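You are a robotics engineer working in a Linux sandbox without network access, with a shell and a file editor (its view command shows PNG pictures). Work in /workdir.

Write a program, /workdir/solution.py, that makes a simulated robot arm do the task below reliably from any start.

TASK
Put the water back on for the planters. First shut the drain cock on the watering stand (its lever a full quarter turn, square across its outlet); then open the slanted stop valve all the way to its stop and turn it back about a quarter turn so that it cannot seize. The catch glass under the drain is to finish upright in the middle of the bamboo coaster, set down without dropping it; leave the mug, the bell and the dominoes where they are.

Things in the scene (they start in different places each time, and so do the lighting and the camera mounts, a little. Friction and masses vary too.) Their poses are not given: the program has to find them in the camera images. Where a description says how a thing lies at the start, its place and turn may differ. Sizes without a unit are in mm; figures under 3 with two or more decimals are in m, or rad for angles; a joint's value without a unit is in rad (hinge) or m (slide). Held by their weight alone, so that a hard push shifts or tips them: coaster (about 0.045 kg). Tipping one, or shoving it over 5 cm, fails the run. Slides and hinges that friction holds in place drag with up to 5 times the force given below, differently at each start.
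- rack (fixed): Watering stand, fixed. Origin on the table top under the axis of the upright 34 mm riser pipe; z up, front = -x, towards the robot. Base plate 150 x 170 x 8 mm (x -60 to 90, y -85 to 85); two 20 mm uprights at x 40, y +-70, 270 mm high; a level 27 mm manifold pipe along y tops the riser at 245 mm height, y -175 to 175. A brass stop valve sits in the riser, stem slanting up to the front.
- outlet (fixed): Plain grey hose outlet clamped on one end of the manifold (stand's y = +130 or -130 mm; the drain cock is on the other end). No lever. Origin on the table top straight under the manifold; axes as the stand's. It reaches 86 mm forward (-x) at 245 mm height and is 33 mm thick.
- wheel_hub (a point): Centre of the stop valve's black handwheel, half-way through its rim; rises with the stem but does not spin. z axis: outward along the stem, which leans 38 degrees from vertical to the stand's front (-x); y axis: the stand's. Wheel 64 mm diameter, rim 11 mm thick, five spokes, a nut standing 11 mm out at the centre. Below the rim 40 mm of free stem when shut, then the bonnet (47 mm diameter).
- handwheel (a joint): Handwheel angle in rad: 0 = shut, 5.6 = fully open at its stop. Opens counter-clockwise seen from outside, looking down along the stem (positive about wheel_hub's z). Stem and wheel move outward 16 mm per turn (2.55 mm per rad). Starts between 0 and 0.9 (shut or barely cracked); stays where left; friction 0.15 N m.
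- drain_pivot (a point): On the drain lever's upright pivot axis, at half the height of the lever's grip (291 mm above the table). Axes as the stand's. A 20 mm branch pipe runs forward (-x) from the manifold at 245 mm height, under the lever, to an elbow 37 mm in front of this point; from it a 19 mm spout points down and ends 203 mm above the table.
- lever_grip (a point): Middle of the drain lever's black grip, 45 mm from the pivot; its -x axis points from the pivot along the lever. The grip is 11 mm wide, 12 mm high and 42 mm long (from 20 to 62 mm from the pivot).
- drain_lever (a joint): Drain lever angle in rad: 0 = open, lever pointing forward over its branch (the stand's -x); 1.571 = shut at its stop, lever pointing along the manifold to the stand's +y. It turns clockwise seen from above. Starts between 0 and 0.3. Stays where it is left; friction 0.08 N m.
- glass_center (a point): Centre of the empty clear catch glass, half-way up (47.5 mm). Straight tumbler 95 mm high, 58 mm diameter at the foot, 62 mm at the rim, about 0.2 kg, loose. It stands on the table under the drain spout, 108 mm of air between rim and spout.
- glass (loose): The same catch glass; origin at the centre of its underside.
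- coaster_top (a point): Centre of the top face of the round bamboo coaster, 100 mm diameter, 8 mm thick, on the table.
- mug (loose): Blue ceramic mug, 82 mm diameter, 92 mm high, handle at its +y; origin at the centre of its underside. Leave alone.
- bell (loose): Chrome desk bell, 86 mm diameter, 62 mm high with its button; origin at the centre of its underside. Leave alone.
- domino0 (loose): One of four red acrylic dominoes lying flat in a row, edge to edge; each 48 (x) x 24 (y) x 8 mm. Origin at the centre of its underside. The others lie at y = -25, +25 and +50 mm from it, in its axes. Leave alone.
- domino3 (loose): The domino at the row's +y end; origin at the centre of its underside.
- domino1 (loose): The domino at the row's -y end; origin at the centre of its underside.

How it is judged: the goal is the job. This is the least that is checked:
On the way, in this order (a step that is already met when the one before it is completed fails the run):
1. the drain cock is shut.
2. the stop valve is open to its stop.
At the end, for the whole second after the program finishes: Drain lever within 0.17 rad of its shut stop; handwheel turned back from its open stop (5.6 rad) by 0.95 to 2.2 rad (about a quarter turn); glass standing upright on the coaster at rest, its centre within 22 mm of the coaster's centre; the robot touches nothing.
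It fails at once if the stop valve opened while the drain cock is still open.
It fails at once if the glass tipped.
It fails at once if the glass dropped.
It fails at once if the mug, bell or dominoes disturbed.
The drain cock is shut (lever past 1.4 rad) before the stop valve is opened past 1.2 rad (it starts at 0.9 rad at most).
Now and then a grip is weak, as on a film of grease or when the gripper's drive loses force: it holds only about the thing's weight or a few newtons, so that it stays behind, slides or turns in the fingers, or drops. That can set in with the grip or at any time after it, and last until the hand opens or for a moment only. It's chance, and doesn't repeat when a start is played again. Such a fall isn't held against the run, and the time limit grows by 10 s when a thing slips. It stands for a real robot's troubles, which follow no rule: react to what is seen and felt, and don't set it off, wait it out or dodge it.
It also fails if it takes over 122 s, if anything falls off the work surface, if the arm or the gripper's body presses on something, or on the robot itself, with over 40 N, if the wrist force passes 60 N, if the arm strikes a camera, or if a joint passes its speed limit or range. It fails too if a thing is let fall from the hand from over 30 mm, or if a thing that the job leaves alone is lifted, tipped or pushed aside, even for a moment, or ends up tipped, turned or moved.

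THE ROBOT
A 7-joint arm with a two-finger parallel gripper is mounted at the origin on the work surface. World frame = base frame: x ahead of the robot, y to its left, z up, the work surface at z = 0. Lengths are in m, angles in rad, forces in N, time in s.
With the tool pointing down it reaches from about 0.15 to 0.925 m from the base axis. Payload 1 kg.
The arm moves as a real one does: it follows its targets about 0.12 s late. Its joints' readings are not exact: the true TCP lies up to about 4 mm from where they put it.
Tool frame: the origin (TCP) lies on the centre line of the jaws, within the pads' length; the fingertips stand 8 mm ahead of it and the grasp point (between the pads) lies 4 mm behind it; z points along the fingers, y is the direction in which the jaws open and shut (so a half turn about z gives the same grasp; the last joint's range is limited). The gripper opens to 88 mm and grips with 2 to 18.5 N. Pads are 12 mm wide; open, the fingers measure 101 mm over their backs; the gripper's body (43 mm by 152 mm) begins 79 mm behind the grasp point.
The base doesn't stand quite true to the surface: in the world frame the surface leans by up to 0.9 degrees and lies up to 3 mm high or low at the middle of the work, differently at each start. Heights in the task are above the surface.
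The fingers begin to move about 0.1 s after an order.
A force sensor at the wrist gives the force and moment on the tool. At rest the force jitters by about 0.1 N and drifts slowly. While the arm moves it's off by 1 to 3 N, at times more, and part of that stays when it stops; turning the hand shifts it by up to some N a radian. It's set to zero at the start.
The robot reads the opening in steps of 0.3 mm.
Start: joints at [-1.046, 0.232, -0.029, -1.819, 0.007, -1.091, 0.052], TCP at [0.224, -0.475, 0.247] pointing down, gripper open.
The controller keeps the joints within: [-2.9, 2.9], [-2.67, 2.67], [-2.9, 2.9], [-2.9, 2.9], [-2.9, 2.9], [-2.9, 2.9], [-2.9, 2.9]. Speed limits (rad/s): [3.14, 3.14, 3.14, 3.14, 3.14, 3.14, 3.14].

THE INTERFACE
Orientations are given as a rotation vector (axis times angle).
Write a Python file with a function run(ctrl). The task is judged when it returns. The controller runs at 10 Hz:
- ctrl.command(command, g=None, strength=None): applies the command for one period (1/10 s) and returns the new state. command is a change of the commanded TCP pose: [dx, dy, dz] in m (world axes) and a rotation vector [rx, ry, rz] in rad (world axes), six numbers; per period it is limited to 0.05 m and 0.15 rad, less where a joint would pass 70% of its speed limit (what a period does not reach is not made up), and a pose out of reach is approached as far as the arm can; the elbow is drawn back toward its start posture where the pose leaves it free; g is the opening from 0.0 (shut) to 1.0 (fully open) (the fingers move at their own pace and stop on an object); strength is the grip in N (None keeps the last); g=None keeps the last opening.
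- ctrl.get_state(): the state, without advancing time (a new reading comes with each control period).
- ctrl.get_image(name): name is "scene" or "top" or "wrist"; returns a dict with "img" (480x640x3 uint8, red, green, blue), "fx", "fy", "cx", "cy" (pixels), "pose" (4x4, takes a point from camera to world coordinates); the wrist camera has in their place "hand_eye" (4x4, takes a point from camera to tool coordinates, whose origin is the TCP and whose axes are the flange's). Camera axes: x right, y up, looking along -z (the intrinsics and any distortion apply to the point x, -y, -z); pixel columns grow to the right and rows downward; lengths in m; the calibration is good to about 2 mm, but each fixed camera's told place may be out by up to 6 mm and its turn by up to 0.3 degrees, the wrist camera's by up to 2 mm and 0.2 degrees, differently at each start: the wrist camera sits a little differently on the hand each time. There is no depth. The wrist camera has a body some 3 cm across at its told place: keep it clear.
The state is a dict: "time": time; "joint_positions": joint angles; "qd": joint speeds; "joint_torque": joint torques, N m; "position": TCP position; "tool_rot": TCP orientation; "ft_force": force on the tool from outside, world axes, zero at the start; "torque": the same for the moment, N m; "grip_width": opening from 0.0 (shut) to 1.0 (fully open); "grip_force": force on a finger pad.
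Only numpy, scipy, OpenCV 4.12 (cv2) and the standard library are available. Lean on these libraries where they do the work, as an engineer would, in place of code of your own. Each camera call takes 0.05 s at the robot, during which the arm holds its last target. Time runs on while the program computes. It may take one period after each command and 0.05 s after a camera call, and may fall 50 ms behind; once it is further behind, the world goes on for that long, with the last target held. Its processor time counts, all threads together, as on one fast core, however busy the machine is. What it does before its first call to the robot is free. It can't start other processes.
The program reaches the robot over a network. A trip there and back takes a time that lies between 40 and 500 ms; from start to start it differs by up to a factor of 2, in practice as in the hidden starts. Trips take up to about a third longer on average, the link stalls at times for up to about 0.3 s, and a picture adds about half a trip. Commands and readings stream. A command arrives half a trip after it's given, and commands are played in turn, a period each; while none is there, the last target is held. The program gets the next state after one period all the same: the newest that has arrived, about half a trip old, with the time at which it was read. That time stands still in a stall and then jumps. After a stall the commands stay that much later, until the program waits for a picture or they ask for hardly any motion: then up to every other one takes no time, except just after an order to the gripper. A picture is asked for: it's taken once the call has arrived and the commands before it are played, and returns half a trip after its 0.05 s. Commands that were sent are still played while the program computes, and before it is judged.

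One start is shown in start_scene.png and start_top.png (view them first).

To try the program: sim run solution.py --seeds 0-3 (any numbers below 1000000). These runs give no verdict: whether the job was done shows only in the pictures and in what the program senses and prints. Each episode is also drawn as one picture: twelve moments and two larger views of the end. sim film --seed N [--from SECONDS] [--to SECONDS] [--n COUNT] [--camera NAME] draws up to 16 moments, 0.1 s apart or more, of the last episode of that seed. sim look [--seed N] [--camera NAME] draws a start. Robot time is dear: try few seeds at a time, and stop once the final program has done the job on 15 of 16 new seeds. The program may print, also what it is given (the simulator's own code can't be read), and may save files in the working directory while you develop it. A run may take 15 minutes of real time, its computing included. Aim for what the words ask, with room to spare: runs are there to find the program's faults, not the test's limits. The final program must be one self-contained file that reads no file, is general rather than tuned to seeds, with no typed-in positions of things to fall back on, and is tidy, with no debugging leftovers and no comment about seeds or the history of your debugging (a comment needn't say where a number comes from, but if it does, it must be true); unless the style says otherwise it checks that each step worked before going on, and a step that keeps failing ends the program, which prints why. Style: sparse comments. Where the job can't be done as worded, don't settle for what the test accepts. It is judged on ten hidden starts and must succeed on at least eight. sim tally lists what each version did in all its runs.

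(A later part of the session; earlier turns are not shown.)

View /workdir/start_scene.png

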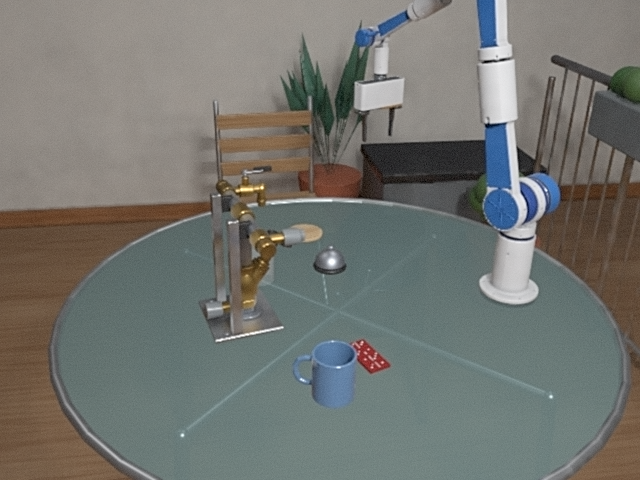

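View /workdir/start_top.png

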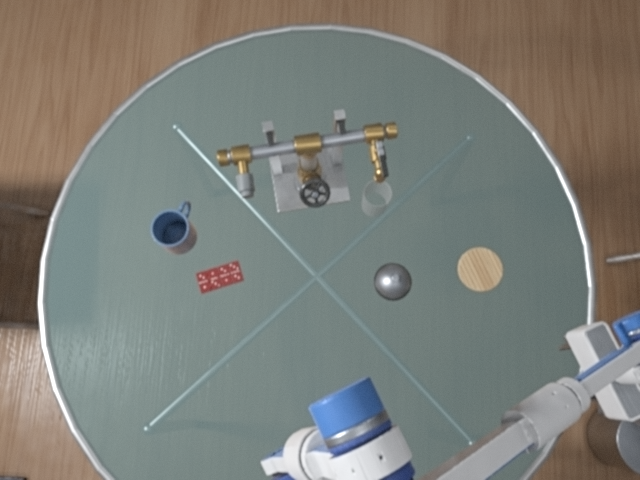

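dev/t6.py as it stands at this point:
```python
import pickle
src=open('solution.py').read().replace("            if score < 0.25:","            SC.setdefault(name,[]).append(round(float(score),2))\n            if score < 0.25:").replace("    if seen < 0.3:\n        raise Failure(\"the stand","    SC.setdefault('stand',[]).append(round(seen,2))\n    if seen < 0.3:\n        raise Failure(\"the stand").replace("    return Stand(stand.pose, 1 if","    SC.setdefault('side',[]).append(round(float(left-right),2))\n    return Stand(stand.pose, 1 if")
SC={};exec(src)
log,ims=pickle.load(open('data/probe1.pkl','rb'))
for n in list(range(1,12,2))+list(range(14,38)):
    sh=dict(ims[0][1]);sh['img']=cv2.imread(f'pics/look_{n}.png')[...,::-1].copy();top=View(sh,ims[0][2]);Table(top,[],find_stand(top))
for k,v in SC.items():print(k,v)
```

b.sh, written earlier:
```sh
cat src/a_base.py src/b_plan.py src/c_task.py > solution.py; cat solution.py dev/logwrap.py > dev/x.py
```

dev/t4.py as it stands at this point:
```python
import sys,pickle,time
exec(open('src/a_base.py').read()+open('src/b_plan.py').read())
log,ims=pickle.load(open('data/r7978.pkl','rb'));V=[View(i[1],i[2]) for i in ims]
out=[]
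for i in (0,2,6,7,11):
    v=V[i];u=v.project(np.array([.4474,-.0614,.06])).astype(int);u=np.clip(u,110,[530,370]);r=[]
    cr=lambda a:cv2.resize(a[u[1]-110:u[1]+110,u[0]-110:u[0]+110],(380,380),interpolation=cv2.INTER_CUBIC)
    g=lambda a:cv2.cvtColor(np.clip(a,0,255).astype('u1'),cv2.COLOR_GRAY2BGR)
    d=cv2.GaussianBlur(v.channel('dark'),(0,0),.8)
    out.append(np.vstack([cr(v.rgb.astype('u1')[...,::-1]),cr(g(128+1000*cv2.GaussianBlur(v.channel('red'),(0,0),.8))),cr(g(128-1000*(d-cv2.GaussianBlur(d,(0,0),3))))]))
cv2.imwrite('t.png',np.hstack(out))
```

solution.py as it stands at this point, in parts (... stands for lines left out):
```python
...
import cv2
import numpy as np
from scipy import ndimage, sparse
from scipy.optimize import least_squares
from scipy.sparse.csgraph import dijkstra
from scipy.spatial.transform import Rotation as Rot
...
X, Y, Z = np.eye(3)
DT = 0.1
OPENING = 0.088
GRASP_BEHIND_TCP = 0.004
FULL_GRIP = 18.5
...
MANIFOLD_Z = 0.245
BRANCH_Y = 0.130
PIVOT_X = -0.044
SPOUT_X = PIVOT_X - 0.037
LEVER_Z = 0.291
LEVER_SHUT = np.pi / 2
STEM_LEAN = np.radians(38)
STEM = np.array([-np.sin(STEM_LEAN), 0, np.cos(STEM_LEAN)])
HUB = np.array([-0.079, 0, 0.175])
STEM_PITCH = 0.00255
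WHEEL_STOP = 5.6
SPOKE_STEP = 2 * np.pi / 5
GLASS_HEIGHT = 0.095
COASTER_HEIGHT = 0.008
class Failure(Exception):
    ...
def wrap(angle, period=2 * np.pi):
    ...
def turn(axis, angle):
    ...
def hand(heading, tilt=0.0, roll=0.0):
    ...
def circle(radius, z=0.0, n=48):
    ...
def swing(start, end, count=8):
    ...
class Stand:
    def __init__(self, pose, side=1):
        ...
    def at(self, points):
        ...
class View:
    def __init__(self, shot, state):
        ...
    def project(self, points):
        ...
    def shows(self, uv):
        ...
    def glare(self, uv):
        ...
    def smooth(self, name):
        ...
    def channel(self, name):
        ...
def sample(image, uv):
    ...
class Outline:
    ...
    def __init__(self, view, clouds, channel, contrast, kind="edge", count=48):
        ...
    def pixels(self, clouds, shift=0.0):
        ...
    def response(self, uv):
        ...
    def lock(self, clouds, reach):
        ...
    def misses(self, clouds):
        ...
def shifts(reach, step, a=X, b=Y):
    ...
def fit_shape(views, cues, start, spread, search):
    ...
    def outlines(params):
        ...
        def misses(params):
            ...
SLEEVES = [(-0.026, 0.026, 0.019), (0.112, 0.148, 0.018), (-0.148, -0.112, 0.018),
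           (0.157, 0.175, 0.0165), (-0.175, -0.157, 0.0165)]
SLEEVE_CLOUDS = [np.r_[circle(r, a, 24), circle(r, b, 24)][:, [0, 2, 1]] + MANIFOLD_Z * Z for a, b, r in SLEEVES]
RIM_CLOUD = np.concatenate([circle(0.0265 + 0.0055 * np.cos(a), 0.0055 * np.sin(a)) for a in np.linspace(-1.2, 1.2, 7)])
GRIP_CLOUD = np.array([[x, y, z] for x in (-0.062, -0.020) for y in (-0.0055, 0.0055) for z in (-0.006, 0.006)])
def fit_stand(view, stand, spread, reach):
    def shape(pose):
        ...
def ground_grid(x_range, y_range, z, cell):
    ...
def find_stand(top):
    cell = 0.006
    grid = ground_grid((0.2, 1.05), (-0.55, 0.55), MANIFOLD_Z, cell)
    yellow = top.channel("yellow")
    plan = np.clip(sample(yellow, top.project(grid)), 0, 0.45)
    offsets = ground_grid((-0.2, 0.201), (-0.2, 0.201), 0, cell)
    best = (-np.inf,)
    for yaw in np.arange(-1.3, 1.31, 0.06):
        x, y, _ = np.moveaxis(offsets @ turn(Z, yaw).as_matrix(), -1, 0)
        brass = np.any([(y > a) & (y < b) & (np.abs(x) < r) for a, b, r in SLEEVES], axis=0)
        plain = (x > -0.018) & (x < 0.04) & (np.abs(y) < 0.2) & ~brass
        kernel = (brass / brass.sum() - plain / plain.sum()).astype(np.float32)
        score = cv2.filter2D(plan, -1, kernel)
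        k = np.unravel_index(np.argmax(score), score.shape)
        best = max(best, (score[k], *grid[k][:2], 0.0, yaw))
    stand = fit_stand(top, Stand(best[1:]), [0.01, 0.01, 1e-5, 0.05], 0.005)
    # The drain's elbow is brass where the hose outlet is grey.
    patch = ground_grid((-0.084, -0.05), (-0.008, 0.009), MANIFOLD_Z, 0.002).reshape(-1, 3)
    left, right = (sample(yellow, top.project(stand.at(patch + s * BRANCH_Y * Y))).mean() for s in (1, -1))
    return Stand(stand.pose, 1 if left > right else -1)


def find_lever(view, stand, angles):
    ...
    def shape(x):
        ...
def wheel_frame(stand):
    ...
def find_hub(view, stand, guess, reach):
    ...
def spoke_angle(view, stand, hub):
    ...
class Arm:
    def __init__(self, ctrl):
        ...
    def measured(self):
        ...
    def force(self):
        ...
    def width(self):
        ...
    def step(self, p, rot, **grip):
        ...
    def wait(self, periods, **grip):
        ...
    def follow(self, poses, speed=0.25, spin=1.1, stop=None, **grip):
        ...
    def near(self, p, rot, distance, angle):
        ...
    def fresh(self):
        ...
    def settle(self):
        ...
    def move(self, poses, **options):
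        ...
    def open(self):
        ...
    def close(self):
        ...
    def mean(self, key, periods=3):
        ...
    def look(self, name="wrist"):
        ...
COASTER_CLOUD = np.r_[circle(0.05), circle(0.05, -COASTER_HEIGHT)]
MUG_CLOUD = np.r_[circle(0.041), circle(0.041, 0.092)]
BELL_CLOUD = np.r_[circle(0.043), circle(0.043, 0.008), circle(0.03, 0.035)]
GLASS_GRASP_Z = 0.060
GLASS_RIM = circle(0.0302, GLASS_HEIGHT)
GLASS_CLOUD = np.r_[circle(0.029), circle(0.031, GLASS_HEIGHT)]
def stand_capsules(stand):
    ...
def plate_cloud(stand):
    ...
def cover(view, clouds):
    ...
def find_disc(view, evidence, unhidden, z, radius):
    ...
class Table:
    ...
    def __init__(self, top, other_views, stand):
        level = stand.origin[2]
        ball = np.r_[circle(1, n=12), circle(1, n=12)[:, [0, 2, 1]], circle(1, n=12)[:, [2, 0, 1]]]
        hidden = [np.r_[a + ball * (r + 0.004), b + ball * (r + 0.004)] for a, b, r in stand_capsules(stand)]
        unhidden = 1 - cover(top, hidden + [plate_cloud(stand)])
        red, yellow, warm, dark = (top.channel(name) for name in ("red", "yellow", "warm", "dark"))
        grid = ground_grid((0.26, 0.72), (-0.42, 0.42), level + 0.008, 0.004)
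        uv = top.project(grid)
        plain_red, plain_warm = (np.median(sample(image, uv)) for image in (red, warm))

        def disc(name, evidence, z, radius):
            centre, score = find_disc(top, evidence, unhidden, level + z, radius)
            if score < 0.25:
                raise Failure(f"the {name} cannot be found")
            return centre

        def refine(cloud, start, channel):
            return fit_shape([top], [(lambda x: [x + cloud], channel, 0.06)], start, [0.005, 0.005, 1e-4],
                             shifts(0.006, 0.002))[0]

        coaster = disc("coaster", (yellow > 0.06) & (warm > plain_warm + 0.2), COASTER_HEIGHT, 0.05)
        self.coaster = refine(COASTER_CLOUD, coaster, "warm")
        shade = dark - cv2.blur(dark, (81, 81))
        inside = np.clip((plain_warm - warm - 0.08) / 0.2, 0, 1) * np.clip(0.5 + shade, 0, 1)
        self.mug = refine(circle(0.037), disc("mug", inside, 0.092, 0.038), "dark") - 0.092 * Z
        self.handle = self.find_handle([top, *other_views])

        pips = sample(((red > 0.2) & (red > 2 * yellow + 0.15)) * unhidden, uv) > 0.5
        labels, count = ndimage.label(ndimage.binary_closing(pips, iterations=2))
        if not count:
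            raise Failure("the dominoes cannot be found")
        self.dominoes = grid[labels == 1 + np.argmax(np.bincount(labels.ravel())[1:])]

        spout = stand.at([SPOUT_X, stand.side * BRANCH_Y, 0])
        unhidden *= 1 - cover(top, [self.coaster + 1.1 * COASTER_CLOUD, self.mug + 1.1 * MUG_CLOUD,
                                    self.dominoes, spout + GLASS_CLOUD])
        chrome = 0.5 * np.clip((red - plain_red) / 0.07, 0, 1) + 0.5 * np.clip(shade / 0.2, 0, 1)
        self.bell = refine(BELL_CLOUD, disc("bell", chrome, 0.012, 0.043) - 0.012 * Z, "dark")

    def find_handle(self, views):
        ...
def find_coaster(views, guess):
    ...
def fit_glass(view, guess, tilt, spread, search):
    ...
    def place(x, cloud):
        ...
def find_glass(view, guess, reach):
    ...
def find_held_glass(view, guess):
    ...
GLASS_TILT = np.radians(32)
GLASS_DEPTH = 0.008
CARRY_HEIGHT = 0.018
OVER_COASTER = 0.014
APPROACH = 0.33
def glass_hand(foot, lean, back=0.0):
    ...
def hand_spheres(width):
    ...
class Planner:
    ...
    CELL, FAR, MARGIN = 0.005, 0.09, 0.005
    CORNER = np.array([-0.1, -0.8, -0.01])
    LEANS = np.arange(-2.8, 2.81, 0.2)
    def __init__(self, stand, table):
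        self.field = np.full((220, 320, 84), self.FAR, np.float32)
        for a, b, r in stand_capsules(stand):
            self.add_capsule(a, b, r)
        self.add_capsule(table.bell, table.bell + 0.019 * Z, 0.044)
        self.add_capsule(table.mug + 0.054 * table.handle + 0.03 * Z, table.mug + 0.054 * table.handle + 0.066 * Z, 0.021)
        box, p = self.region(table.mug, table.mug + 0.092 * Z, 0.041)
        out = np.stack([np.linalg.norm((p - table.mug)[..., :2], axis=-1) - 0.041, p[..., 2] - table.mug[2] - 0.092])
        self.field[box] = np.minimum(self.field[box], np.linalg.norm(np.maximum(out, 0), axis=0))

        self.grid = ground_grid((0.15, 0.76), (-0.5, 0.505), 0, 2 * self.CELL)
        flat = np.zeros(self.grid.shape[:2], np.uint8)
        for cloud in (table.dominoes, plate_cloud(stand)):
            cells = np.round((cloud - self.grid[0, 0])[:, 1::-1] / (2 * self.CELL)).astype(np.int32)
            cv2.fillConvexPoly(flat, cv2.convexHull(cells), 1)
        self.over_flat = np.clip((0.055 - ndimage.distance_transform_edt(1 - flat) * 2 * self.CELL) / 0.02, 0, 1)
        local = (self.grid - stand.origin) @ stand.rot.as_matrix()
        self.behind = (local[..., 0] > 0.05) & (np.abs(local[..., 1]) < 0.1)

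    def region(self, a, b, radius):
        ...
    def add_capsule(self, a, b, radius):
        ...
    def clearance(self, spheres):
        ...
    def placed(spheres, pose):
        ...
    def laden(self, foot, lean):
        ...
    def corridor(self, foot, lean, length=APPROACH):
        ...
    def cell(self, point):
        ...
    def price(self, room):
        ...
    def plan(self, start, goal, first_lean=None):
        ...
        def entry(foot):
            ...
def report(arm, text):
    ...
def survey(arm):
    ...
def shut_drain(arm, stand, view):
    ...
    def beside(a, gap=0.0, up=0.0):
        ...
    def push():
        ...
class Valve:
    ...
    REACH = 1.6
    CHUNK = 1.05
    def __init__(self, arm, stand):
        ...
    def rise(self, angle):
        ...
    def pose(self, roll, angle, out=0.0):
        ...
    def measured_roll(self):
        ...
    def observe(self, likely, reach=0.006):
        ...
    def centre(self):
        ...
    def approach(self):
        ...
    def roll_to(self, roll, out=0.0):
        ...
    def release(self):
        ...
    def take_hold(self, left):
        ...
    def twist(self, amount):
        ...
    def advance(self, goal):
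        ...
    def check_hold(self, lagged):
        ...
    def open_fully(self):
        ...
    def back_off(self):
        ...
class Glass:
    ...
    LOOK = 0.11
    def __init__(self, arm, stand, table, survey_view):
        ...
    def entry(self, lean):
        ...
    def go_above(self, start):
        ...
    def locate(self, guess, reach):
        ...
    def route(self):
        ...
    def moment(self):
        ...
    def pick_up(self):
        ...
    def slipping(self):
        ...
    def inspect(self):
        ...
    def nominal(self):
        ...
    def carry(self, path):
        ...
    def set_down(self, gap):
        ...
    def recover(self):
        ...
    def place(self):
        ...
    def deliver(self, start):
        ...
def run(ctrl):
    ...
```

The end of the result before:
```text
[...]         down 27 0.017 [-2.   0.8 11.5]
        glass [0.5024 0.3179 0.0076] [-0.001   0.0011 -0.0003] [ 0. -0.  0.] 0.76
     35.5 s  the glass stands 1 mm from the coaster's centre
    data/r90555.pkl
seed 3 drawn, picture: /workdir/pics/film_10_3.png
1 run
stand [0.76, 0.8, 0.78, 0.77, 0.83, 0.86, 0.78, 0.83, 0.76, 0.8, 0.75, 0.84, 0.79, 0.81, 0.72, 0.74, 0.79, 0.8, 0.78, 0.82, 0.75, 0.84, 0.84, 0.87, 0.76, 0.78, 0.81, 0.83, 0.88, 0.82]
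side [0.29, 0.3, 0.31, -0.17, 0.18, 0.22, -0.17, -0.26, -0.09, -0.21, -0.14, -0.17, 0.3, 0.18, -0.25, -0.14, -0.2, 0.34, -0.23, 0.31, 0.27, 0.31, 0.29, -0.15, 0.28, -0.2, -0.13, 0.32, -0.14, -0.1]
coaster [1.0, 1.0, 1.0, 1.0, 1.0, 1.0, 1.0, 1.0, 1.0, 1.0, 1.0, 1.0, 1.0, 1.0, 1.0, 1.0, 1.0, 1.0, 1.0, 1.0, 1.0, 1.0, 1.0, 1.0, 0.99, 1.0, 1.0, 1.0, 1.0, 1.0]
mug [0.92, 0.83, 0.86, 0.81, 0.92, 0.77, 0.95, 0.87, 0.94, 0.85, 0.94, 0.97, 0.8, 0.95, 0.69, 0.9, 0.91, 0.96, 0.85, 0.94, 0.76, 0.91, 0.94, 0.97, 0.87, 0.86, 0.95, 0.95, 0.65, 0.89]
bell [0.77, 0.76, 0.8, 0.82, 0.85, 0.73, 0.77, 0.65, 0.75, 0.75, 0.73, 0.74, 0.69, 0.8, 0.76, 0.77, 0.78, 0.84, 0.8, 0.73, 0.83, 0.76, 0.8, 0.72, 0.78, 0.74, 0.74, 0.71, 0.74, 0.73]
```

```bash
cd /workdir; sed -i '/^ *print("   /d' src/c_task.py; python3 - <<'E'
s=open('src/a_base.py').read()
s=s.replace('''(-0.008, 0.009), MANIFOLD_Z''','''(-0.01, 0.011), MANIFOLD_Z''').replace('''    left, right = (sample(yellow, top.project(stand.at(patch + s * BRANCH_Y * Y))).mean() for s in (1, -1))''','''    left, right = (np.quantile(sample(yellow, top.project(stand.at(patch + s * BRANCH_Y * Y))), 0.8) for s in (1, -1))''')
open('src/a_base.py','w').write(s)
s=open('src/b_plan.py').read()
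s=s.replace('''        self.coaster = refine(COASTER_CLOUD, coaster, "warm")
''','''        self.coaster = refine(COASTER_CLOUD, coaster, "warm")
''')
s=s.replace("ground_grid((0.15, 0.76), (-0.5, 0.505)","ground_grid((0.15, 0.78), (-0.5, 0.505)")
open('src/b_plan.py','w').write(s)
E
sh dev/b.sh; python3 dev/t6.py | grep side; sed -n '/^# ---.* motion/,$p' solution.py
```

```text
side [0.34, 0.35, 0.37, -0.2, 0.28, 0.29, -0.23, -0.3, -0.13, -0.29, -0.22, -0.25, 0.33, 0.23, -0.27, -0.2, -0.27, 0.39, -0.29, 0.36, 0.29, 0.35, 0.36, -0.18, 0.31, -0.29, -0.23, 0.37, -0.19, -0.14]
# ---------------------------------------------------------------- motion

class Arm:
    def __init__(self, ctrl):
        self.ctrl = ctrl
        self.state = ctrl.get_state()
        self.p, self.rot = self.measured()

    def measured(self):
        return np.array(self.state["position"]), Rot.from_rotvec(self.state["tool_rot"])

    @property
    def force(self):
        return np.array(self.state["ft_force"])

    @property
    def width(self):
        return self.state["grip_width"] * OPENING

    def step(self, p, rot, **grip):
        self.state = self.ctrl.command(np.r_[p - self.p, (rot * self.rot.inv()).as_rotvec()], **grip)
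        self.p, self.rot = np.array(p), rot

    def wait(self, periods, **grip):
        for _ in range(periods):
            self.step(self.p, self.rot, **grip)

    def follow(self, poses, speed=0.25, spin=1.1, stop=None, **grip):
        """Run through the poses with eased ends; False if `stop` cut the move short."""
        poses = [(self.p, self.rot), *poses]
        points = np.array([p for p, _ in poses])
        turns = [(b * a.inv()).as_rotvec() for (_, a), (_, b) in zip(poses, poses[1:])]
        spans = np.maximum(np.linalg.norm(np.diff(points, axis=0), axis=1) / speed, np.linalg.norm(turns, axis=1) / spin)
        knots = np.r_[0, np.cumsum(spans + 1e-6)]
        ramp = np.ones(3 if knots[-1] > 0.3 else 2)
        progress = np.cumsum(np.convolve(np.ones(int(np.ceil(knots[-1] / DT))), ramp))
        for s in np.interp(progress / progress[-1] * knots[-1], knots, np.arange(len(knots))):
            k = min(int(s), len(turns) - 1)
            self.step(points[k] + (s - k) * (points[k + 1] - points[k]), turn(turns[k], s - k) * poses[k][1], **grip)
            if stop and stop():
                return False
        return True

    def near(self, p, rot, distance, angle):
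        here, turned = self.measured()
        return np.linalg.norm(here - p) < distance and (turned * rot.inv()).magnitude() < angle

    def fresh(self):
        """Hold still until a newer reading has come."""
        then = self.state["time"]
        while self.state["time"] < then + DT / 2:
            self.wait(1)

    def settle(self):
        """Wait until the tool is at rest; False if that is short of the commanded pose."""
        since = self.state["time"]
        while self.state["time"] < since + 3:
            before = self.measured()
            self.fresh()
            if self.near(self.p, self.rot, 0.0015, 0.012) and self.near(*before, 0.001, 0.008):
                return True
            if self.state["time"] > since + 1 and self.near(*before, 0.0003, 0.002):
                break
        return False

    def move(self, poses, **options):
        """As follow, but ends at rest and makes up for any motion the controller dropped."""
        if not self.follow(poses, **options):
            self.settle()
            return False
        for _ in range(4):
            if self.settle():
                return True
            self.p, self.rot = self.measured()
            self.follow(poses[-1:], speed=0.1, spin=0.6)
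        raise Failure("the arm cannot reach a pose")

    def open(self):
        self.wait(1, g=1.0, strength=FULL_GRIP)
        for _ in range(25):
            if self.width > OPENING - 0.006:
                return
            self.fresh()
        raise Failure("the fingers do not open")

    def close(self):
        """Close gently on something about 60 mm wide; False if nothing like that is there."""
        for width in (0.078, 0.070, 0.064, 0.058, 0.040):
            self.wait(1, g=width / OPENING, strength=FULL_GRIP)
        for _ in range(15):
            before = self.width
            self.fresh()
            if self.width < 0.068 and abs(self.width - before) < 0.0005:
                return self.width > 0.056
        return False

    def mean(self, key, periods=3):
        readings = [self.state[key]]
        for _ in range(periods - 1):
            self.wait(1)
            readings.append(self.state[key])
        return np.mean(readings, axis=0)

    def look(self, name="wrist"):
        shot = self.ctrl.get_image(name)
        self.state = self.ctrl.get_state()
        return View(shot, self.state)


# ---------------------------------------------------------------- things on the table

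COASTER_CLOUD = np.r_[circle(0.05), circle(0.05, -COASTER_HEIGHT)]
MUG_CLOUD = np.r_[circle(0.041), circle(0.041, 0.092)]
BELL_CLOUD = np.r_[circle(0.043), circle(0.043, 0.008), circle(0.03, 0.035)]
GLASS_GRASP_Z = 0.060
GLASS_RIM = circle(0.0302, GLASS_HEIGHT)
GLASS_CLOUD = np.r_[circle(0.029), circle(0.031, GLASS_HEIGHT)]


def stand_capsules(stand):
    drain, hose, top = stand.side * BRANCH_Y, -stand.side * BRANCH_Y, MANIFOLD_Z
    parts = [([0, 0, 0], [0, 0, top], 0.028), ([0.03, 0, 0.03], [0.06, 0, 0.03], 0.022),
             (HUB - 0.11 * STEM, HUB - 0.05 * STEM, 0.026), (HUB, HUB + 0.012 * STEM, 0.033),
             ([0.04, 0.07, 0], [0.04, 0.07, 0.265], 0.015), ([0.04, -0.07, 0], [0.04, -0.07, 0.265], 0.015),
             ([0, -0.168, top], [0, 0.168, top], 0.02), ([0, hose, top], [-0.076, hose, top], 0.018),
             ([0, drain, top], [SPOUT_X, drain, top], 0.014), ([SPOUT_X, drain, top], [SPOUT_X, drain, 0.21], 0.012),
             ([PIVOT_X, drain, top], [PIVOT_X, drain, LEVER_Z], 0.014),
             ([PIVOT_X, drain, LEVER_Z], [PIVOT_X, drain + 0.06, LEVER_Z], 0.009)]
    return [(stand.at(a), stand.at(b), r) for a, b, r in parts]


def plate_cloud(stand):
    return stand.at([[x, y, 0.008] for x in (-0.06, 0.09) for y in (-0.085, 0.085)])


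def cover(view, clouds):
    """1 where the convex clouds are in the picture, 0 elsewhere."""
    mask = np.zeros(view.rgb.shape[:2], np.float32)
    for cloud in clouds:
        cv2.fillConvexPoly(mask, cv2.convexHull(np.round(view.project(cloud)).astype(np.int32)), 1.0)
    return mask


def find_disc(view, evidence, unhidden, z, radius):
    """The level disc with the most evidence inside it and the least around it."""
    cell = 0.004
    grid = ground_grid((0.2, 0.8), (-0.52, 0.52), z, cell)
    uv = view.project(grid)
    weight = sample(unhidden, uv)
    value = sample(evidence.astype(np.float32), uv) * weight
    r = np.linalg.norm(ground_grid((-0.08, 0.081), (-0.08, 0.081), 0, cell), axis=-1)
    means = []
    for zone in (r < radius - 0.003, (r > radius + 0.006) & (r < radius + 0.025)):
        kernel = (zone / zone.sum()).astype(np.float32)
        means.append(cv2.filter2D(value, -1, kernel) / np.maximum(cv2.filter2D(weight, -1, kernel), 0.6))
    score = (means[0] - means[1])[10:-10, 10:-10]
    k = np.unravel_index(np.argmax(score), score.shape)
    return grid[10:-10, 10:-10][k], score[k]


class Table:
    """Coaster, mug, bell and dominoes, as seen from above."""

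    def __init__(self, top, other_views, stand):
        level = stand.origin[2]
        ball = np.r_[circle(1, n=12), circle(1, n=12)[:, [0, 2, 1]], circle(1, n=12)[:, [2, 0, 1]]]
        hidden = [np.r_[a + ball * (r + 0.004), b + ball * (r + 0.004)] for a, b, r in stand_capsules(stand)]
        unhidden = 1 - cover(top, hidden + [plate_cloud(stand)])
        red, yellow, warm, dark = (top.channel(name) for name in ("red", "yellow", "warm", "dark"))
        grid = ground_grid((0.26, 0.72), (-0.42, 0.42), level + 0.008, 0.004)
        uv = top.project(grid)
        plain_red, plain_warm = (np.median(sample(image, uv)) for image in (red, warm))

        def disc(name, evidence, z, radius):
            centre, score = find_disc(top, evidence, unhidden, level + z, radius)
            if score < 0.25:
                raise Failure(f"the {name} cannot be found")
            return centre

        def refine(cloud, start, channel):
            return fit_shape([top], [(lambda x: [x + cloud], channel, 0.06)], start, [0.005, 0.005, 1e-4],
                             shifts(0.006, 0.002))[0]

        coaster = disc("coaster", (yellow > 0.06) & (warm > plain_warm + 0.2), COASTER_HEIGHT, 0.05)
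        self.coaster = refine(COASTER_CLOUD, coaster, "warm")
        shade = dark - cv2.blur(dark, (81, 81))
        inside = np.clip((plain_warm - warm - 0.08) / 0.2, 0, 1) * np.clip(0.5 + shade, 0, 1)
        self.mug = refine(circle(0.037), disc("mug", inside, 0.092, 0.038), "dark") - 0.092 * Z
        self.handle = self.find_handle([top, *other_views])

        pips = sample(((red > 0.2) & (red > 2 * yellow + 0.15)) * unhidden, uv) > 0.5
        labels, count = ndimage.label(ndimage.binary_closing(pips, iterations=2))
        if not count:
            raise Failure("the dominoes cannot be found")
        self.dominoes = grid[labels == 1 + np.argmax(np.bincount(labels.ravel())[1:])]

        spout = stand.at([SPOUT_X, stand.side * BRANCH_Y, 0])
        unhidden *= 1 - cover(top, [self.coaster + 1.1 * COASTER_CLOUD, self.mug + 1.1 * MUG_CLOUD,
                                    self.dominoes, spout + GLASS_CLOUD])
        chrome = 0.5 * np.clip((red - plain_red) / 0.07, 0, 1) + 0.5 * np.clip(shade / 0.2, 0, 1)
        self.bell = refine(BELL_CLOUD, disc("bell", chrome, 0.012, 0.043) - 0.012 * Z, "dark")

    def find_handle(self, views):
        """The direction of the mug's handle."""
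        ways = circle(1)
        arc = [(0.052, 0.074), (0.064, 0.066), (0.068, 0.048), (0.064, 0.03), (0.052, 0.022)]
        points = np.stack([self.mug + r * ways + z * Z for r, z in arc])
        votes = 0
        for view in views:
            blue = cv2.dilate(view.channel("blue"), np.ones((3, 3)))
            beside = 1 - 0.6 * cover(view, [self.mug + 1.08 * MUG_CLOUD])
            votes = votes + sample(np.clip(blue / 0.2 - 0.8, 0, 1) * beside, view.project(points)).sum(0)
        return ways[np.argmax(ndimage.gaussian_filter1d(votes, 1, mode="wrap"))]


def find_coaster(views, guess):
    """The coaster's top, or the guess if too little of its edge shows."""
    centre, seen = fit_shape(views, [(lambda x: [x + COASTER_CLOUD], "warm", 0.04)], guess, [0.006, 0.006, 0.004],
                             shifts(0.015, 0.001))
    return centre if seen > 0.4 else guess


def fit_glass(view, guess, tilt, spread, search):
    """The glass's foot, its tilt as a rotation vector, and the share of its outline that was seen."""
    def place(x, cloud):
        return x[:3] + GLASS_GRASP_Z * Z + Rot.from_rotvec([*x[3:], 0]).apply(cloud - GLASS_GRASP_Z * Z)

    cues = [(lambda x: [place(x, GLASS_CLOUD)], "red", 0.012, "either", 64),
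            (lambda x: [place(x, GLASS_RIM)], "dark", 0.025, "ridge")]
    x, seen = fit_shape([view], cues, [*guess, *tilt], spread, search)
    return place(x, np.zeros(3)), np.r_[x[3:], 0], seen


def find_glass(view, guess, reach):
    """The glass standing free: upright, or else leaning as it would on the coaster's edge."""
    best = fit_glass(view, guess, (0, 0), [reach, reach, 0.003, 0.003, 0.003], shifts(reach, 0.0015))
    if best[2] < 0.5:
        leaning = [fit_glass(view, guess + 0.004 * Z, way[:2], [reach, reach, 0.003, 0.06, 0.06], shifts(reach, 0.002))
                   for way in circle(0.15, n=6)]
        other = max(leaning, key=lambda fit: fit[2])
        if other[2] > best[2] + 0.15:
            return other
    return best


def find_held_glass(view, guess):
    search = shifts(0.026, 0.001, Z, 0.6 * np.cross(view.rot.apply(Y), Z))
    foot, tilt, seen = fit_glass(view, guess, (0, 0), [0.01, 0.01, 0.02, 0.05, 0.05], search)
    # One view tells distance poorly, so a small error along the line of sight is put down to the fit.
    ray = foot + GLASS_HEIGHT / 2 * Z - view.pose[:3, 3]
    ray /= np.linalg.norm(ray[:2])
    return foot - ray * np.clip((foot - guess)[:2] @ ray[:2], -0.01, 0.01), tilt, seen


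# ---------------------------------------------------------------- planning the carry

GLASS_TILT = np.radians(32)
GLASS_DEPTH = 0.008
CARRY_HEIGHT = 0.018
OVER_COASTER = 0.014
APPROACH = 0.33


def glass_hand(foot, lean, back=0.0):
    """The hand leans toward `lean` with its camera underneath, so that both clear the spout."""
    rot = hand(lean, -GLASS_TILT)
    return foot + GLASS_GRASP_Z * Z + rot.apply(Z) * (GLASS_DEPTH - back), rot


def hand_spheres(width):
    """Fingers, body, camera and wrist in the tool frame: x, y, z, radius."""
    finger = [(0.003, 0.002, 0.007), (0.003, -0.012, 0.007), (0.004, -0.026, 0.008), (0.007, -0.042, 0.01),
              (0.008, -0.058, 0.011), (0.008, -0.078, 0.014), (0.022, -0.078, 0.014)]
    spheres = [(0, s * (width / 2 + y), z, r) for s in (-1, 1) for y, z, r in finger]
    spheres += [(x, y, z, 0.008) for x in (-0.015, 0.015) for y in np.linspace(-0.07, 0.07, 9)
                for z in np.linspace(-0.089, -0.155, 5)]
    spheres += [(0, 0, z, 0.035) for z in (-0.18, -0.205, -0.23)] + [(0, 0, -0.279, 0.07)]
    return np.array(spheres + [(0.080, -0.017, -0.140, 0.02)])


class Planner:
    """Finds the hand's lean and a low way for the glass around everything on the table."""
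    CELL, FAR, MARGIN = 0.005, 0.09, 0.005
    CORNER = np.array([-0.1, -0.8, -0.01])
    LEANS = np.arange(-2.8, 2.81, 0.2)

    def __init__(self, stand, table):
        self.field = np.full((220, 320, 84), self.FAR, np.float32)
        for a, b, r in stand_capsules(stand):
            self.add_capsule(a, b, r)
        self.add_capsule(table.bell, table.bell + 0.019 * Z, 0.044)
        self.add_capsule(table.mug + 0.054 * table.handle + 0.03 * Z, table.mug + 0.054 * table.handle + 0.066 * Z, 0.021)
        box, p = self.region(table.mug, table.mug + 0.092 * Z, 0.041)
        out = np.stack([np.linalg.norm((p - table.mug)[..., :2], axis=-1) - 0.041, p[..., 2] - table.mug[2] - 0.092])
        self.field[box] = np.minimum(self.field[box], np.linalg.norm(np.maximum(out, 0), axis=0))

        self.grid = ground_grid((0.15, 0.78), (-0.5, 0.505), 0, 2 * self.CELL)
        flat = np.zeros(self.grid.shape[:2], np.uint8)
        for cloud in (table.dominoes, plate_cloud(stand)):
            cells = np.round((cloud - self.grid[0, 0])[:, 1::-1] / (2 * self.CELL)).astype(np.int32)
            cv2.fillConvexPoly(flat, cv2.convexHull(cells), 1)
        self.over_flat = np.clip((0.055 - ndimage.distance_transform_edt(1 - flat) * 2 * self.CELL) / 0.02, 0, 1)
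        local = (self.grid - stand.origin) @ stand.rot.as_matrix()
        self.behind = (local[..., 0] > 0.05) & (np.abs(local[..., 1]) < 0.1)

    def region(self, a, b, radius):
        low = np.maximum((np.minimum(a, b) - radius - self.FAR - self.CORNER) / self.CELL, 0).astype(int)
        high = np.minimum((np.maximum(a, b) + radius + self.FAR - self.CORNER) / self.CELL + 2, self.field.shape).astype(int)
        box = tuple(slice(*ends) for ends in zip(low, high))
        return box, self.CORNER + np.moveaxis(np.mgrid[box], 0, -1) * self.CELL

    def add_capsule(self, a, b, radius):
< truncated lines 314-442 >
...         felt = True
                break
        arm.follow([beside(1.52, 0.005)], speed=0.05)
        arm.move([beside(1.52, 0.005, 0.05)], speed=0.15)
        angle, pivot = find_lever(arm.look(), stand, angles)
        report(arm, f"drain lever at {angle:.2f} rad, drag {drag:.1f} N, stop felt: {felt}")
        if felt and angle > LEVER_SHUT - 0.07:
            return
    raise Failure("the drain cock does not shut")


class Valve:
    """Turns the handwheel by its rim, following its spokes in the wrist camera to catch any slip."""
    REACH = 1.6
    CHUNK = 1.05

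    def __init__(self, arm, stand):
        self.arm, self.stand = arm, stand
        self.axis = stand.rot.apply(STEM)
        self.angle, self.roll, self.sightings, self.holding = 0.45, 0.0, [], False
        self.seat = stand.at(HUB) - self.rise(self.angle)
        self.give = np.zeros(3)
        self.slips = 0

    def rise(self, angle):
        return self.axis * STEM_PITCH * min(angle, WHEEL_STOP)

    def pose(self, roll, angle, out=0.0):
        p = self.seat + self.rise(angle) + self.give + self.axis * (out - GRASP_BEHIND_TCP)
        return p, hand(self.stand.yaw, STEM_LEAN, roll)

    def measured_roll(self):
        return self.roll + (self.pose(self.roll, 0)[1].inv() * self.arm.measured()[1]).as_rotvec()[2]

    def observe(self, likely, reach=0.006):
        """Update the wheel's angle, taking the spoke that lies nearest to `likely`."""
        view = self.arm.look()
        hub = find_hub(view, self.stand, self.seat + self.rise(likely), reach)
        self.angle = likely + wrap(spoke_angle(view, self.stand, hub) - likely, SPOKE_STEP)
        self.sightings.append((hub - self.rise(self.angle), view.rot.as_matrix()[:, :2]))

    def centre(self):
        """Separate the stem's place from the camera's mounting error, which turns with the hand."""
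        rows = [np.c_[np.eye(3), sideways] for _, sideways in self.sightings] + [np.c_[np.zeros((2, 3)), 0.3 * np.eye(2)]]
        seen = np.concatenate([seat for seat, _ in self.sightings] + [np.zeros(2)])
        self.seat = np.linalg.lstsq(np.concatenate(rows), seen, rcond=None)[0][:3]

    def approach(self):
        arm, stand = self.arm, self.stand
        arm.move([(stand.at([-0.16, 0, 0.345]), hand(stand.yaw, 0.3)), self.pose(0, self.angle, 0.07)], g=1.0)
        self.observe(self.angle, 0.015)
        self.centre()
        # The roll at which the last joint is in the middle of its range.
        self.middle = float(np.clip(-arm.state["joint_positions"][6], -2.2, 2.2))
        self.roll_to(self.middle + self.REACH, 0.045)

    def roll_to(self, roll, out=0.0):
        rolls = np.linspace(self.roll, roll, 5)[1:]
        self.arm.move([self.pose(r, self.angle, out) for r in rolls], speed=0.1, spin=1.3)
        self.roll = roll

    def release(self):
        if self.holding:
            self.arm.open()
        self.holding = False
        self.give = np.zeros(3)

    def take_hold(self, left):
        self.release()
        self.roll_to(self.middle + np.clip(left - 0.2 * np.sign(left), -self.REACH, self.REACH))
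        self.observe(self.angle)
        self.centre()
        self.arm.follow([self.pose(self.roll, self.angle)], speed=0.03)
        self.free_force, self.free_torque = self.arm.mean("ft_force", 2), np.array(self.arm.state["torque"])
        self.holding = True
        if not self.arm.close():
            raise Failure("the fingers did not close on the handwheel")

    def twist(self, amount):
        """Turn the hand by `amount`, yielding to side loads; returns the peak torque and how far the wheel lagged."""
        arm, before, start, was = self.arm, self.angle, self.roll, self.measured_roll()
        progress = np.cumsum(np.convolve(np.ones(int(np.ceil(abs(amount) / 0.09))), np.ones(3)))
        torques = []
        for share in np.r_[progress / progress[-1], np.ones(3)]:
            load = arm.force - self.free_force
            self.give = np.clip(self.give + 1.5e-5 * np.sign(load) * np.maximum(np.abs(load) - 2, 0), -0.006, 0.006)
            arm.step(*self.pose(start - share * amount, before + share * amount))
            torques.append(abs((arm.state["torque"] - self.free_torque) @ self.axis))
        self.roll = start - amount
        self.observe(before + amount / 2)
        torques.append(abs((arm.state["torque"] - self.free_torque) @ self.axis))
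        turned = was - self.measured_roll()
        return max(torques), abs(turned) - abs(self.angle - before)

    def advance(self, goal):
        """One step toward `goal`, taking a new hold when the roll is used up or the last one slipped."""
        left = goal - self.angle
        direction = np.sign(left)
        if not self.holding or self.REACH + direction * (self.roll - self.middle) < min(abs(left), 0.4):
            self.take_hold(left)
            left = goal - self.angle
        room = min(abs(left), self.REACH + direction * (self.roll - self.middle))
        return self.twist(direction * room / max(np.ceil(room / self.CHUNK - 0.05), 1))

    def check_hold(self, lagged):
        if lagged or self.arm.width < 0.061:
            report(self.arm, f"the grip slipped on the handwheel at {self.angle:.2f} rad")
            self.release()
            self.slips += 1
            if self.slips > 6:
                raise Failure("the handwheel keeps slipping in the fingers")

    def open_fully(self):
        """Turn until the spokes show the stop's angle and the wheel is felt to resist there."""
        peaks = []
        for _ in range(20):
            torque, lag = self.advance(max(WHEEL_STOP + 0.17, self.angle + 0.12))
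            drag = np.median(peaks) if peaks else np.inf
            there = self.angle > WHEEL_STOP - 0.12
            if there and (torque > drag + 0.4 or (lag > 0.06 and torque > min(drag + 0.15, 0.7))):
                report(self.arm, f"valve at its stop: {self.angle:.2f} rad, {torque:.2f} N m against {drag:.2f}")
                return self.check_hold(False)
            if lag < 0.1:
                peaks.append(torque)
            self.check_hold(lag > (0.06 if there else 0.3))
        raise Failure("the stop valve does not reach its stop")

    def back_off(self):
        goal = self.angle - np.pi / 2
        for _ in range(10):
            if abs(self.angle - goal) > 0.12:
                self.check_hold(self.advance(goal)[1] > 0.3)
                continue
            self.release()
            self.roll_to(self.roll, 0.06)
            self.observe(self.angle)
            if abs(self.angle - goal) < 0.2:
                return report(self.arm, f"valve turned back to {self.angle:.2f} rad")
        raise Failure("the stop valve does not turn back")


class Glass:
    """Moves the glass low over the table; after a slip it is set down, found again and gripped afresh."""
    LOOK = 0.11

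    def __init__(self, arm, stand, table, survey_view):
        self.arm, self.coaster = arm, table.coaster
        self.planner = Planner(stand, table)
        under_spout = stand.at([SPOUT_X, stand.side * BRANCH_Y, 0])
        foot, _, seen = fit_glass(survey_view, under_spout, (0, 0), [0.02, 0.02, 0.001, 0.003, 0.003], shifts(0.02, 0.0015))
        self.foot, self.tilt = (foot if seen > 0.4 else under_spout), np.zeros(3)
        self.lean = self.planner.plan(self.foot, self.coaster)[0, 3]

    def entry(self, lean):
        return np.r_[glass_hand(self.foot, lean, APPROACH)[0], lean, -GLASS_TILT, 0]

    def go_above(self, start):
        """From `start` (x, y, z, heading, tilt, roll), over the top of everything, to the glass's approach."""
        x, y, _, heading, _, roll = start
        up = swing(start, [x, y, 0.36, heading, 0, roll])
        self.arm.move(up + swing([x, y, 0.36, heading - roll, 0, 0], self.entry(self.lean)), speed=0.3)

    def locate(self, guess, reach):
        """Look from as far back along the fingers as there is room for."""
        backs = (self.LOOK, 0.08, 0.05)
        self.back = next((b for b in backs if self.planner.corridor(self.foot, self.lean, b) > Planner.MARGIN), 0.02)
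        self.arm.move([glass_hand(self.foot, self.lean, self.back)], speed=0.2)
        for wider in (1, 2):
            self.view = self.arm.look()
            foot, tilt, seen = find_glass(self.view, guess, min(reach * wider, 0.09))
            if seen > (0.25 if np.linalg.norm(foot - guess) < 0.012 else 0.35):
                self.foot, self.tilt = foot, tilt
                return
        raise Failure("no standing glass is to be seen")

    def route(self):
        """Plan from where the glass stands, changing the hand's lean from above if the plan needs that."""
        path = self.planner.plan(self.foot, self.coaster, self.lean)
        if abs(path[0, 3] - self.lean) > 0.15:
            if self.planner.corridor(self.foot, self.lean) < Planner.MARGIN:
                raise Failure("the hand is hemmed in beside the glass")
            entry = self.entry(self.lean)
            self.lean = path[0, 3]
            self.arm.move([(entry[:3], self.arm.rot), *swing(entry, self.entry(self.lean))])
            self.locate(self.foot, 0.02)
            path = self.planner.plan(self.foot, self.coaster, self.lean)
        self.lean = path[0, 3]
        return path

    def moment(self):
        """The moment about the jaws' axis, which shows the glass's weight better than the force does."""
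        return self.arm.measured()[1].apply(Y) @ self.arm.state["torque"]

    def pick_up(self):
        arm = self.arm
        self.foot = self.foot + np.cross(self.tilt, GLASS_GRASP_Z * Z)
        arm.move([glass_hand(self.foot, self.lean, min(self.back, 0.075))], speed=0.1)
        free = arm.force
        if not arm.move([glass_hand(self.foot, self.lean)], speed=0.08, stop=lambda: np.linalg.norm(arm.force - free) > 6):
            return False
        self.empty_moment, self.gripped_tilt = self.moment(), self.tilt @ arm.rot.apply(Y)
        return arm.close()

    def slipping(self):
        arm = self.arm
        return (abs(self.moment() - self.carry_moment) > 0.08 or abs(arm.width - self.held_width) > 0.0005 or arm.state["grip_force"] < FULL_GRIP / 2
                or np.linalg.norm(arm.force - self.carry_force) > 7)

    def inspect(self):
        """Where the glass hangs and whether it is still held as it was gripped."""
        arm = self.arm
        nominal = self.nominal()
        self.view = arm.look()
        self.hangs, tilt, seen = find_held_glass(self.view, nominal)
        swung = tilt @ arm.rot.apply(Y) - self.gripped_tilt
        if seen < 0.35:
            self.hangs, swung = nominal, 0.0
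        self.aloft = arm.width > 0.056 and self.moment() > self.empty_moment + 0.07
        return (self.aloft and self.hangs[2] > nominal[2] - 0.006 and abs(swung) < 0.12
                and arm.state["grip_force"] > FULL_GRIP / 2)

    def nominal(self):
        """Where the foot is if the glass has not moved in the fingers."""
        return self.arm.p - GLASS_DEPTH * self.arm.rot.apply(Z) - GLASS_GRASP_Z * Z

    def carry(self, path):
        """Lift the glass and take it along the path; False if it slipped on the way."""
        arm = self.arm
        arm.move([glass_hand(path[0, :3] * [0, 0, 1] + self.foot * [1, 1, 0], self.lean)], speed=0.05)
        self.floor, done = self.foot[2], 0
        levels = np.linspace(self.foot[2], self.coaster[2] - COASTER_HEIGHT, len(path))
        for _ in range(15):
            held = self.inspect()
            # A glass that is slipping but still well up is not put down on the dominoes or the stand's plate.
            if not held and not (self.aloft and self.hangs[2] > self.floor + 0.012
                                 and self.planner.over_flat[self.planner.cell(self.hangs)] > 0.8):
                return False
            if done == len(path) - 1:
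                return held
            self.carry_moment, self.held_width, self.carry_force = self.moment(), arm.width, arm.force
            count = len(path) - 1 - done
            leg = path[done + 1:][:int(np.ceil(count / np.ceil(count / 30))) if held else 4]
            whole = arm.move([glass_hand(row[:3], row[3]) for row in leg], speed=0.075, spin=0.7,
                             stop=self.slipping if held else None)
            self.lean += wrap(np.arctan2(*arm.rot.apply(X)[1::-1]) - self.lean)
            apart = np.linalg.norm((leg - [*self.nominal(), self.lean]) * [1, 1, 0, 0.05], axis=1)
            done += len(leg) if whole else int(np.argmin(apart))
            self.floor = levels[done]
        return False

    def set_down(self, gap):
        """Lower by about `gap` until the glass's foot is felt to touch, and let go."""
        arm = self.arm
        free = arm.mean("ft_force")
        for _ in range(int((max(gap, 0) + 0.009) / 0.0008)):
            arm.step(arm.p - 0.0008 * Z, arm.rot)
            if arm.force[2] - free[2] > 3:
                break
        arm.wait(2)
        arm.open()

    def recover(self):
        arm = self.arm
        report(arm, "the glass slipped in the fingers")
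        guess = np.r_[self.hangs[:2], self.floor]
        if self.aloft:
            self.set_down(self.hangs[2] - self.floor)
        else:
            if arm.width < 0.05:
                arm.move([(arm.p + 0.035 * Z, arm.rot)], speed=0.08)
            arm.open()
        self.foot = self.nominal()
        self.locate(guess, 0.045)

    def place(self):
        arm = self.arm
        self.coaster = find_coaster([self.view], self.coaster)
        arm.move([(arm.p + (self.coaster - self.hangs) * [1, 1, 0], arm.rot)], speed=0.05)
        self.set_down(self.hangs[2] - self.coaster[2])
        self.foot = self.nominal()
        self.locate(self.coaster, 0.03)

    def deliver(self, start):
        arm = self.arm
        self.go_above(start)
        self.locate(self.foot, 0.03)
        for _ in range(5):
            path = self.route()
            if not self.pick_up():
                report(arm, "the fingers missed the glass")
                arm.open()
                self.locate(self.foot, 0.03)
            elif self.carry(path):
                self.place()
            else:
                self.recover()
            if np.linalg.norm((self.foot - self.coaster)[:2]) < 0.04:
                self.coaster = find_coaster([self.view], self.coaster)
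            off = np.linalg.norm((self.foot - self.coaster)[:2])
            if off < 0.01 and np.linalg.norm(self.tilt) < 0.05:
                return report(arm, f"the glass stands {off * 1000:.0f} mm from the coaster's centre")
        raise Failure("the glass does not get onto the coaster")


def run(ctrl):
    arm = Arm(ctrl)
    try:
        stand, table, view = survey(arm)
        shut_drain(arm, stand, view)
        valve = Valve(arm, stand)
        valve.approach()
        valve.open_fully()
        valve.back_off()
        Glass(arm, stand, table, view).deliver(np.r_[arm.p, stand.yaw, STEM_LEAN, valve.roll])
    except Failure as why:
        report(arm, f"giving up: {why}")
```

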